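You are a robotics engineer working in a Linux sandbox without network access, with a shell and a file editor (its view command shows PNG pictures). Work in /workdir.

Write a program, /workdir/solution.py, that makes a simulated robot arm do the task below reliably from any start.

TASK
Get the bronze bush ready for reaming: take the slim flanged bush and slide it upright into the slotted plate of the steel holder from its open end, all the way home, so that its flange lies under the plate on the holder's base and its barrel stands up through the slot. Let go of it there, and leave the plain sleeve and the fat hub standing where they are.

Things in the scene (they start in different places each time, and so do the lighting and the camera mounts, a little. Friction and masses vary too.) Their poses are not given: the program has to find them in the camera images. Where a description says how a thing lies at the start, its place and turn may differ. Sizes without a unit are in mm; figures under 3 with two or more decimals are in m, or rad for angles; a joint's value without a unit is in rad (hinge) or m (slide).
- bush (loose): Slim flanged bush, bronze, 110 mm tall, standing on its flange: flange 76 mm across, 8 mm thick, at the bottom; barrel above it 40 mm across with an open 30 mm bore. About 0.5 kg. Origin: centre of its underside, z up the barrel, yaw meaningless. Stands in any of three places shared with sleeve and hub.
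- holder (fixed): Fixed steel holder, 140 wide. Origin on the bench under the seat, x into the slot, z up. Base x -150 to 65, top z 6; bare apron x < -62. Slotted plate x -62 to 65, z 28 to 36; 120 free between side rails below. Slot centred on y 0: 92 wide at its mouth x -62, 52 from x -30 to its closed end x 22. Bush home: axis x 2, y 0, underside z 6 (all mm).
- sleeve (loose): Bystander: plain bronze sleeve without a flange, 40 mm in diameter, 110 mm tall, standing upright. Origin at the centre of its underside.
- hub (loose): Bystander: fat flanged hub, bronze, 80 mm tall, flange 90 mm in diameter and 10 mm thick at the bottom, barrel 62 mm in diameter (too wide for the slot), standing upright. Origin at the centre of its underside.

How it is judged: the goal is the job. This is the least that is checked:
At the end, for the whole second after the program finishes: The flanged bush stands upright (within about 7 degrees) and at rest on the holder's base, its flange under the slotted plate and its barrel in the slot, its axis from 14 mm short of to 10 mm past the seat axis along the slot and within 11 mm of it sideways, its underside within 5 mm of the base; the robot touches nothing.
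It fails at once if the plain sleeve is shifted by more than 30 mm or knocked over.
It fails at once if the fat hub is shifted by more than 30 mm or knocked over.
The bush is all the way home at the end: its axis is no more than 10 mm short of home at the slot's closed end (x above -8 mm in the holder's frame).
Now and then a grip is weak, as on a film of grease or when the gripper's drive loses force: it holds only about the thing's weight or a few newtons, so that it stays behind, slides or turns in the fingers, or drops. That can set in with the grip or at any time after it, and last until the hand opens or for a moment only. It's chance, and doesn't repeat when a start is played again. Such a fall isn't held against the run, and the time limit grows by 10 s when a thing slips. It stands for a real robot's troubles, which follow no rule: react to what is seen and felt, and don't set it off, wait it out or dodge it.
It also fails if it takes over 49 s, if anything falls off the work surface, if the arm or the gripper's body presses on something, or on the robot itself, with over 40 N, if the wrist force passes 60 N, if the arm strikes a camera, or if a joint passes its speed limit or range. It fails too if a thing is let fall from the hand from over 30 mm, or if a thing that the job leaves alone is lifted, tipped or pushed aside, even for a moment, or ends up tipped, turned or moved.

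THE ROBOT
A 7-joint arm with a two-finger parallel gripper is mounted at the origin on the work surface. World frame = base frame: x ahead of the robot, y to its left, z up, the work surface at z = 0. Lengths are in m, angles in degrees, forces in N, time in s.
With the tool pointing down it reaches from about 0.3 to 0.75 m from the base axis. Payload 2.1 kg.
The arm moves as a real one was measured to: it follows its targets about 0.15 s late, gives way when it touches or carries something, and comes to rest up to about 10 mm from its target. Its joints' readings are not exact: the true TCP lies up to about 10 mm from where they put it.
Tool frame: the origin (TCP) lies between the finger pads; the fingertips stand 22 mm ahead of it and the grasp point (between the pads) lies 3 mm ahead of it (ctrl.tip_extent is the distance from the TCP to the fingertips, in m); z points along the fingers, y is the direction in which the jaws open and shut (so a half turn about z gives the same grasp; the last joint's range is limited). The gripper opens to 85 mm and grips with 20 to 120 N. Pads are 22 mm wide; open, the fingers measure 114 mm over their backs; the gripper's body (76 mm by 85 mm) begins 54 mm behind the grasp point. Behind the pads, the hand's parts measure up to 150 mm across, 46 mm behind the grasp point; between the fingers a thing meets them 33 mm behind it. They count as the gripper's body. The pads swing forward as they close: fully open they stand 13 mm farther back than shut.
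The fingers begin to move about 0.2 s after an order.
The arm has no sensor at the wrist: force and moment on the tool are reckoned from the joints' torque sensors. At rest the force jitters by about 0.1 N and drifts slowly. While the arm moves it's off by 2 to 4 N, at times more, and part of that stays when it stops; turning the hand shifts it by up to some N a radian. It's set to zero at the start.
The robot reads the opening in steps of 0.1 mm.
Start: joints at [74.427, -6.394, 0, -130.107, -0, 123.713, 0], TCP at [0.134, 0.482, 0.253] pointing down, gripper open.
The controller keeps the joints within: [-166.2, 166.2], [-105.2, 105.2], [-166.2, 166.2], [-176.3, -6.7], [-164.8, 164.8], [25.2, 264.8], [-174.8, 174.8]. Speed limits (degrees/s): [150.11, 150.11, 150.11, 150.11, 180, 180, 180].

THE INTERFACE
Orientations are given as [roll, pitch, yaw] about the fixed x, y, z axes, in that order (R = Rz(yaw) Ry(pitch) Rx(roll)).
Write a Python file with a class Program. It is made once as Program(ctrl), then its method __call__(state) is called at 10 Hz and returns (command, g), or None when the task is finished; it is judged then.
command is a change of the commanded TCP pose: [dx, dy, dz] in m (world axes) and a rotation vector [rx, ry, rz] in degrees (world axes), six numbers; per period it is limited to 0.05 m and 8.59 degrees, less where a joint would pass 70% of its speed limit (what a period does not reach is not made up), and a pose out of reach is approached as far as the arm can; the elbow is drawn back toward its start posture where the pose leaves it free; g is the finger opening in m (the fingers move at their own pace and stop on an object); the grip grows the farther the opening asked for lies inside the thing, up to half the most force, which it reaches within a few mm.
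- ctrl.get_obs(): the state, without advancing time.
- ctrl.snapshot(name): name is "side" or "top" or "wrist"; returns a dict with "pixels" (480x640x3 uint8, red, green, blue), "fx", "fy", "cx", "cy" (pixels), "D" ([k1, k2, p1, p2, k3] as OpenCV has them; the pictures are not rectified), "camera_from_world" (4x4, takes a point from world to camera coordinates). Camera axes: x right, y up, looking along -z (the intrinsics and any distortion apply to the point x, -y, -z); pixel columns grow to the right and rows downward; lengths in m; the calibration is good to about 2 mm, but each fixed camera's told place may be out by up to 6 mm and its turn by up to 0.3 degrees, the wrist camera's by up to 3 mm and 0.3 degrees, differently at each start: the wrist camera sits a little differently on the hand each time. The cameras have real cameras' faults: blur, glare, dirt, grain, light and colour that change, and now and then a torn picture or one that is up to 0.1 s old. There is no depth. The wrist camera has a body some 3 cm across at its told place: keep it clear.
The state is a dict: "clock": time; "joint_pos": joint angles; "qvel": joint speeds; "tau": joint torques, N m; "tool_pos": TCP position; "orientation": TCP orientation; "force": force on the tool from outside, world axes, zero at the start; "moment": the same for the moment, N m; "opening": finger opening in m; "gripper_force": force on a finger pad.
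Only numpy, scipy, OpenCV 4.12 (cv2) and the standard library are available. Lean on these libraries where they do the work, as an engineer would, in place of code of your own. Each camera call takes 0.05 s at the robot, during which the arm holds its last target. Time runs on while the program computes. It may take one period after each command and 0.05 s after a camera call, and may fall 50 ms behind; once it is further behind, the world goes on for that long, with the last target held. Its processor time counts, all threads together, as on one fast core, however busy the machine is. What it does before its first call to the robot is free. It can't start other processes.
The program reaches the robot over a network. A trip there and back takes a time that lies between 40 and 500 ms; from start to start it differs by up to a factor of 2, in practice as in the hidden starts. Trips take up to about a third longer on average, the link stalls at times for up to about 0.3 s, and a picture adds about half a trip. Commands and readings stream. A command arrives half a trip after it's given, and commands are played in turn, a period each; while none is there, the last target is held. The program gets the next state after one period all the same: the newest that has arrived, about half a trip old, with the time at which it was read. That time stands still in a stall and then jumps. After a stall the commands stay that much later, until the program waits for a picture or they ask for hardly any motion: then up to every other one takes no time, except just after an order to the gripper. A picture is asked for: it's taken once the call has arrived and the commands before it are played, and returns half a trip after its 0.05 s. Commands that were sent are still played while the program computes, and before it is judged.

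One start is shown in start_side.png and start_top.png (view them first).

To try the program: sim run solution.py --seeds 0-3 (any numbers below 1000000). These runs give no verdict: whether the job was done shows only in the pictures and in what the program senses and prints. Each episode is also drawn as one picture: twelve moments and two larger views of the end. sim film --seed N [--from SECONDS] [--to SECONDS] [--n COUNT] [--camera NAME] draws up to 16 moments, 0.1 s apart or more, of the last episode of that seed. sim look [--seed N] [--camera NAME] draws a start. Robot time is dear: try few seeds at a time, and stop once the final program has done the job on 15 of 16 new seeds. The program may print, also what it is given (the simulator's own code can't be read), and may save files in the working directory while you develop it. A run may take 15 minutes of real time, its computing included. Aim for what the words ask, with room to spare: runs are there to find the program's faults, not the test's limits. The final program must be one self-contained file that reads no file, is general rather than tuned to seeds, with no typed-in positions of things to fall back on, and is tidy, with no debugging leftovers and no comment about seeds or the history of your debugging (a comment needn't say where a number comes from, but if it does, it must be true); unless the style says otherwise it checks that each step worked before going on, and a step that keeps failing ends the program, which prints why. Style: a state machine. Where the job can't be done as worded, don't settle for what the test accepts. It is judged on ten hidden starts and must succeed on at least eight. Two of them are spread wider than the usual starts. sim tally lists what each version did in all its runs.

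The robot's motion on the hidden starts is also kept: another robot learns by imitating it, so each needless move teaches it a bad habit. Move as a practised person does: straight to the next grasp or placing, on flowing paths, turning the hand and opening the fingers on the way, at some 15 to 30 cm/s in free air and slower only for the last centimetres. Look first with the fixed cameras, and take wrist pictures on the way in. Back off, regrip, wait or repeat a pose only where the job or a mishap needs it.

View /workdir/start_side.png

View /workdir/start_top.png

```bash
cd /workdir; ls -la; sim --help; sim run --help; sim look --help; sim film --help; nproc; python3 -c "import matplotlib; print('mpl')"
```

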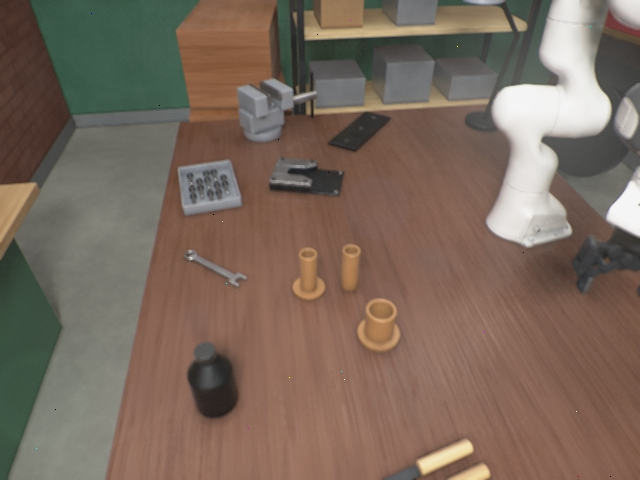

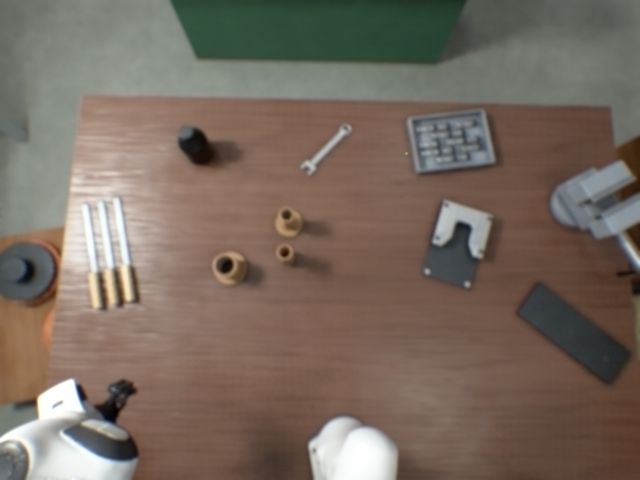

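```text
total 656
drwxr-xr-x  3 agent agent   4096 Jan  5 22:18 .
drwxr-xr-x 23 root  root    4096 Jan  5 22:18 ..
drwxr-xr-x  2 agent agent   4096 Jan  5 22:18 pics
-rw-r--r--  1 agent agent 353730 Jan  1  1970 start_side.png
-rw-r--r--  1 agent agent 300811 Jan  1  1970 start_top.png
usage: sim [-h] {run,look,film,tally} ...

positional arguments:
  {run,look,film,tally}

options:
  -h, --help            show this help message and exit
usage: sim run [-h] [--seeds SEEDS] [--film] program

positional arguments:
  program

options:
  -h, --help     show this help message and exit
  --seeds SEEDS
  --film
usage: sim look [-h] [--seed SEED] [--camera CAMERA]

options:
  -h, --help       show this help message and exit
  --seed SEED
  --camera CAMERA
usage: sim film [-h] [--seed SEED] [--from START] [--to STOP] [--n N]
                [--camera CAMERA]

options:
  -h, --help       show this help message and exit
  --seed SEED
  --from START
  --to STOP
  --n N
  --camera CAMERA
4
Traceback (most recent call last):
  File "<string>", line 1, in <module>
    import matplotlib; print('mpl')
    ^^^^^^^^^^^^^^^^^
ModuleNotFoundError: No module named 'matplotlib'
```

```bash
cd /workdir; mkdir -p data; cat > grab.py <<'E'
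import numpy as np, pickle, time, os
class Program:
    def __init__(s, ctrl):
        s.c=ctrl
    def __call__(s, st):
        d={'state':st}
        for n in ('top','side','wrist'):
            d[n]=s.c.snapshot(n); print(n, s.c.get_obs()['clock'])
        np.set_printoptions(precision=4,suppress=True)
        print(st, s.c.tip_extent, [a for a in dir(s.c) if not a.startswith('_')])
        for n in ('top','side','wrist'):
            print(n,{k:v for k,v in d[n].items() if k not in('pixels','camera_from_world')}); print(np.linalg.inv(d[n]['camera_from_world']))
        name='data/g_%d.pkl'%(int(d['top']['pixels'].sum()))
        print(name)
        pickle.dump(d,open(name,'wb'))
        return None
E
time sim run grab.py --seeds 0-1; ls data pics; sim look --seed 5; sim tally
```

```text
seed 0: ran (1.67 s)
  peaks (forces smoothed over 0.04 s; joint_speed as a share of its limit): {'wrist_N': 0.04, 'joint_speed': 0.0}
  printed:
    top 0.0917
    side 0.2083
    wrist 0.35
    {'clock': 0.0, 'joint_pos': array([  74.4271,   -6.4357,    0.0003, -130.1975,   -0.    ,  123.7141,
              0.0003]), 'qvel': array([-0.0335, -0.0236, -0.0336, -0.0178,  0.0211,  0.0582,  0.0071]), 'tau': array([ -0.0558, -26.8557,  -0.0901,  23.0847,   0.6598,   2.4531,
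             0.0981]), 'tool_pos': array([0.1341, 0.4811, 0.253 ]), 'orientation': array([180.    ,   0.0477,  74.4271]), 'force': array([0., 0., 0.]), 'moment': array([-0.0022, -0.0014, -0.0034]), 'gripper_force': 0.0, 'opening': 0.08542799999999999} 0.022 ['PlanningError', 'get_obs', 'snapshot', 'tip_extent']
    top {'fx': 426.15999999999997, 'fy': 426.15999999999997, 'cx': 319.5, 'cy': 239.5, 'D': array([-0.05,  0.06,  0.  ,  0.  ,  0.  ])}
    [[ 0.0109  0.9821 -0.1878  0.3301]
     [-0.9999  0.0108 -0.0013  0.0612]
     [ 0.0008  0.1878  0.9822  1.171 ]
     [ 0.      0.      0.      1.    ]]
    side {'fx': 462.02, 'fy': 462.15999999999997, 'cx': 323.15333333333336, 'cy': 241.62666666666667, 'D': array([ 0.0059, -0.0444, -0.0001, -0.0001,  0.03  ])}
    [[-0.9908 -0.0905  0.1009  0.6676]
     [ 0.1355 -0.6468  0.7505  0.9299]
     [-0.0027  0.7573  0.6531  0.7903]
     [ 0.      0.      0.      1.    ]]
    wrist {'fx': 432.4, 'fy': 432.2, 'cx': 320.5, 'cy': 239.9, 'D': array([-0.028 ,  0.0185,  0.    ,  0.    ,  0.    ])}
    [[-0.9632 -0.2545 -0.0866  0.0896]
     [ 0.2689 -0.9119 -0.31    0.4074]
     [-0.0001 -0.3219  0.9468  0.3747]
     [ 0.      0.      0.      1.    ]]
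    data/g_110462175.pkl
seed 1: ran (1.65 s)
  peaks (forces smoothed over 0.04 s; joint_speed as a share of its limit): {'wrist_N': 0.04, 'joint_speed': 0.0}
  printed:
    top 0.0917
    side 0.2083
    wrist 0.3333
    {'clock': 0.0, 'joint_pos': array([  74.4273,   -6.4356,    0.    , -130.1977,    0.    ,  123.7146,
             -0.0001]), 'qvel': array([-0.0282, -0.0099,  0.0364,  0.0139,  0.0257,  0.0303,  0.0177]), 'tau': array([ -0.048 , -26.7974,  -0.0621,  23.154 ,   0.7117,   2.4755,
             0.0972]), 'tool_pos': array([0.1341, 0.4811, 0.253 ]), 'orientation': array([-180.    ,    0.0475,   74.4273]), 'force': array([0., 0., 0.]), 'moment': array([ 0.0033, -0.0076,  0.0022]), 'gripper_force': 0.0, 'opening': 0.08542799999999999} 0.022 ['PlanningError', 'get_obs', 'snapshot', 'tip_extent']
    top {'fx': 426.15999999999997, 'fy': 426.15999999999997, 'cx': 319.5, 'cy': 239.5, 'D': array([-0.05,  0.06,  0.  ,  0.  ,  0.  ])}
    [[ 0.0141  0.981  -0.1935  0.3295]
     [-0.9995  0.0191  0.0239  0.0819]
     [ 0.0271  0.193   0.9808  1.1529]
     [ 0.      0.      0.      1.    ]]
    side {'fx': 462.02, 'fy': 462.15999999999997, 'cx': 323.15333333333336, 'cy': 241.62666666666667, 'D': array([ 0.0059, -0.0444, -0.0001, -0.0001,  0.03  ])}
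    [[-0.9849 -0.1131  0.1312  0.6841]
     [ 0.1732 -0.635   0.7528  0.9273]
     [-0.0018  0.7642  0.645   0.7861]
     [ 0.      0.      0.      1.    ]]
    wrist {'fx': 432.4, 'fy': 432.2, 'cx': 320.5, 'cy': 239.9, 'D': array([-0.028 ,  0.0185,  0.    ,  0.    ,  0.    ])}
    [[-0.9632 -0.2545 -0.0866  0.0896]
     [ 0.2689 -0.9119 -0.31    0.4074]
     [-0.0001 -0.3219  0.9468  0.3747]
     [ 0.      0.      0.      1.    ]]
    data/g_107721321.pkl
2 run
data:
g_107721321.pkl
g_110462175.pkl

pics:
picture: /workdir/pics/look_1.png
version 1, grab.py: 2 runs, on seeds 0-1; peak wrist force 0 N, highest fall 0 mm, largest shift of a thing to be left alone 0 mm
The program as it stands hasn't run.

real	0m8.247s
user	0m0.028s
sys	0m0.012s
```

View /workdir/pics/look_1.png

```bash
cd /workdir; sim run grab.py --seeds 2-15 > g.log; grep -E "seed|data/" g.log | paste - - ; mv data/g_110462175.pkl data/s0.pkl; mv data/g_107721321.pkl data/s1.pkl; grep -E "seed|data/" g.log | paste - - | awk '{gsub(":","",$2); system("mv "$NF" data/s"$2".pkl")}'
python3 -c "
import pickle,cv2,numpy as np
D=[pickle.load(open(f'data/s{i}.pkl','rb')) for i in range(16)]
for n in ('top','side','wrist'):
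    ims=[cv2.resize(d[n]['pixels'][...,::-1],(480,360),interpolation=cv2.INTER_AREA) for d in D]
    cv2.imwrite(f'pics/all_{n}.png',np.vstack([np.hstack(ims[i:i+4]) for i in range(0,16,4)]))
"; grep -E "^    wrist 0" g.log
```

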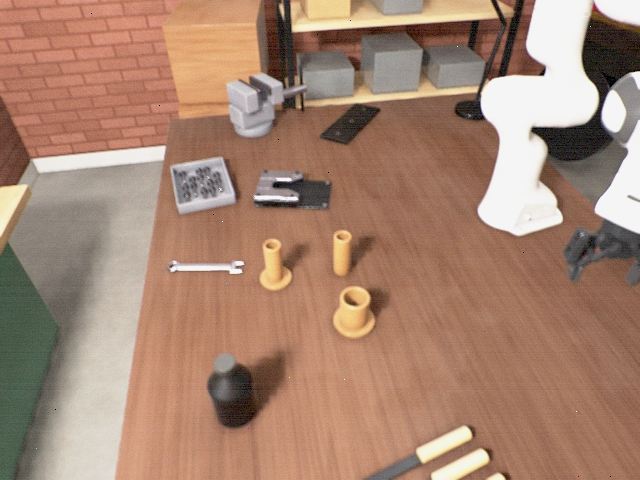

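```text
seed 2: ran (1.79 s)	    data/g_93199572.pkl
seed 3: ran (1.67 s)	    data/g_106033563.pkl
seed 4: ran (1.66 s)	    data/g_94940482.pkl
seed 5: ran (1.81 s)	    data/g_126773103.pkl
seed 6: ran (1.75 s)	    data/g_96514125.pkl
seed 7: ran (1.76 s)	    data/g_105352461.pkl
seed 8: ran (1.66 s)	    data/g_81973147.pkl
seed 9: ran (1.65 s)	    data/g_159798951.pkl
seed 10: ran (1.72 s)	    data/g_117144607.pkl
seed 11: ran (1.64 s)	    data/g_167325650.pkl
seed 12: ran (1.72 s)	    data/g_121474401.pkl
seed 13: ran (1.74 s)	    data/g_93766195.pkl
seed 14: ran (1.65 s)	    data/g_103303711.pkl
seed 15: ran (1.68 s)	    data/g_106171264.pkl
    wrist 0.4667
    wrist 0.3417
    wrist 0.3333
    wrist 0.475
    wrist 0.425
    wrist 0.425
    wrist 0.3417
    wrist 0.3333
    wrist 0.3917
    wrist 0.3167
    wrist 0.3917
    wrist 0.4083
    wrist 0.3333
    wrist 0.3583
```

View /workdir/pics/all_top.png

View /workdir/pics/all_side.png

View /workdir/pics/all_wrist.png

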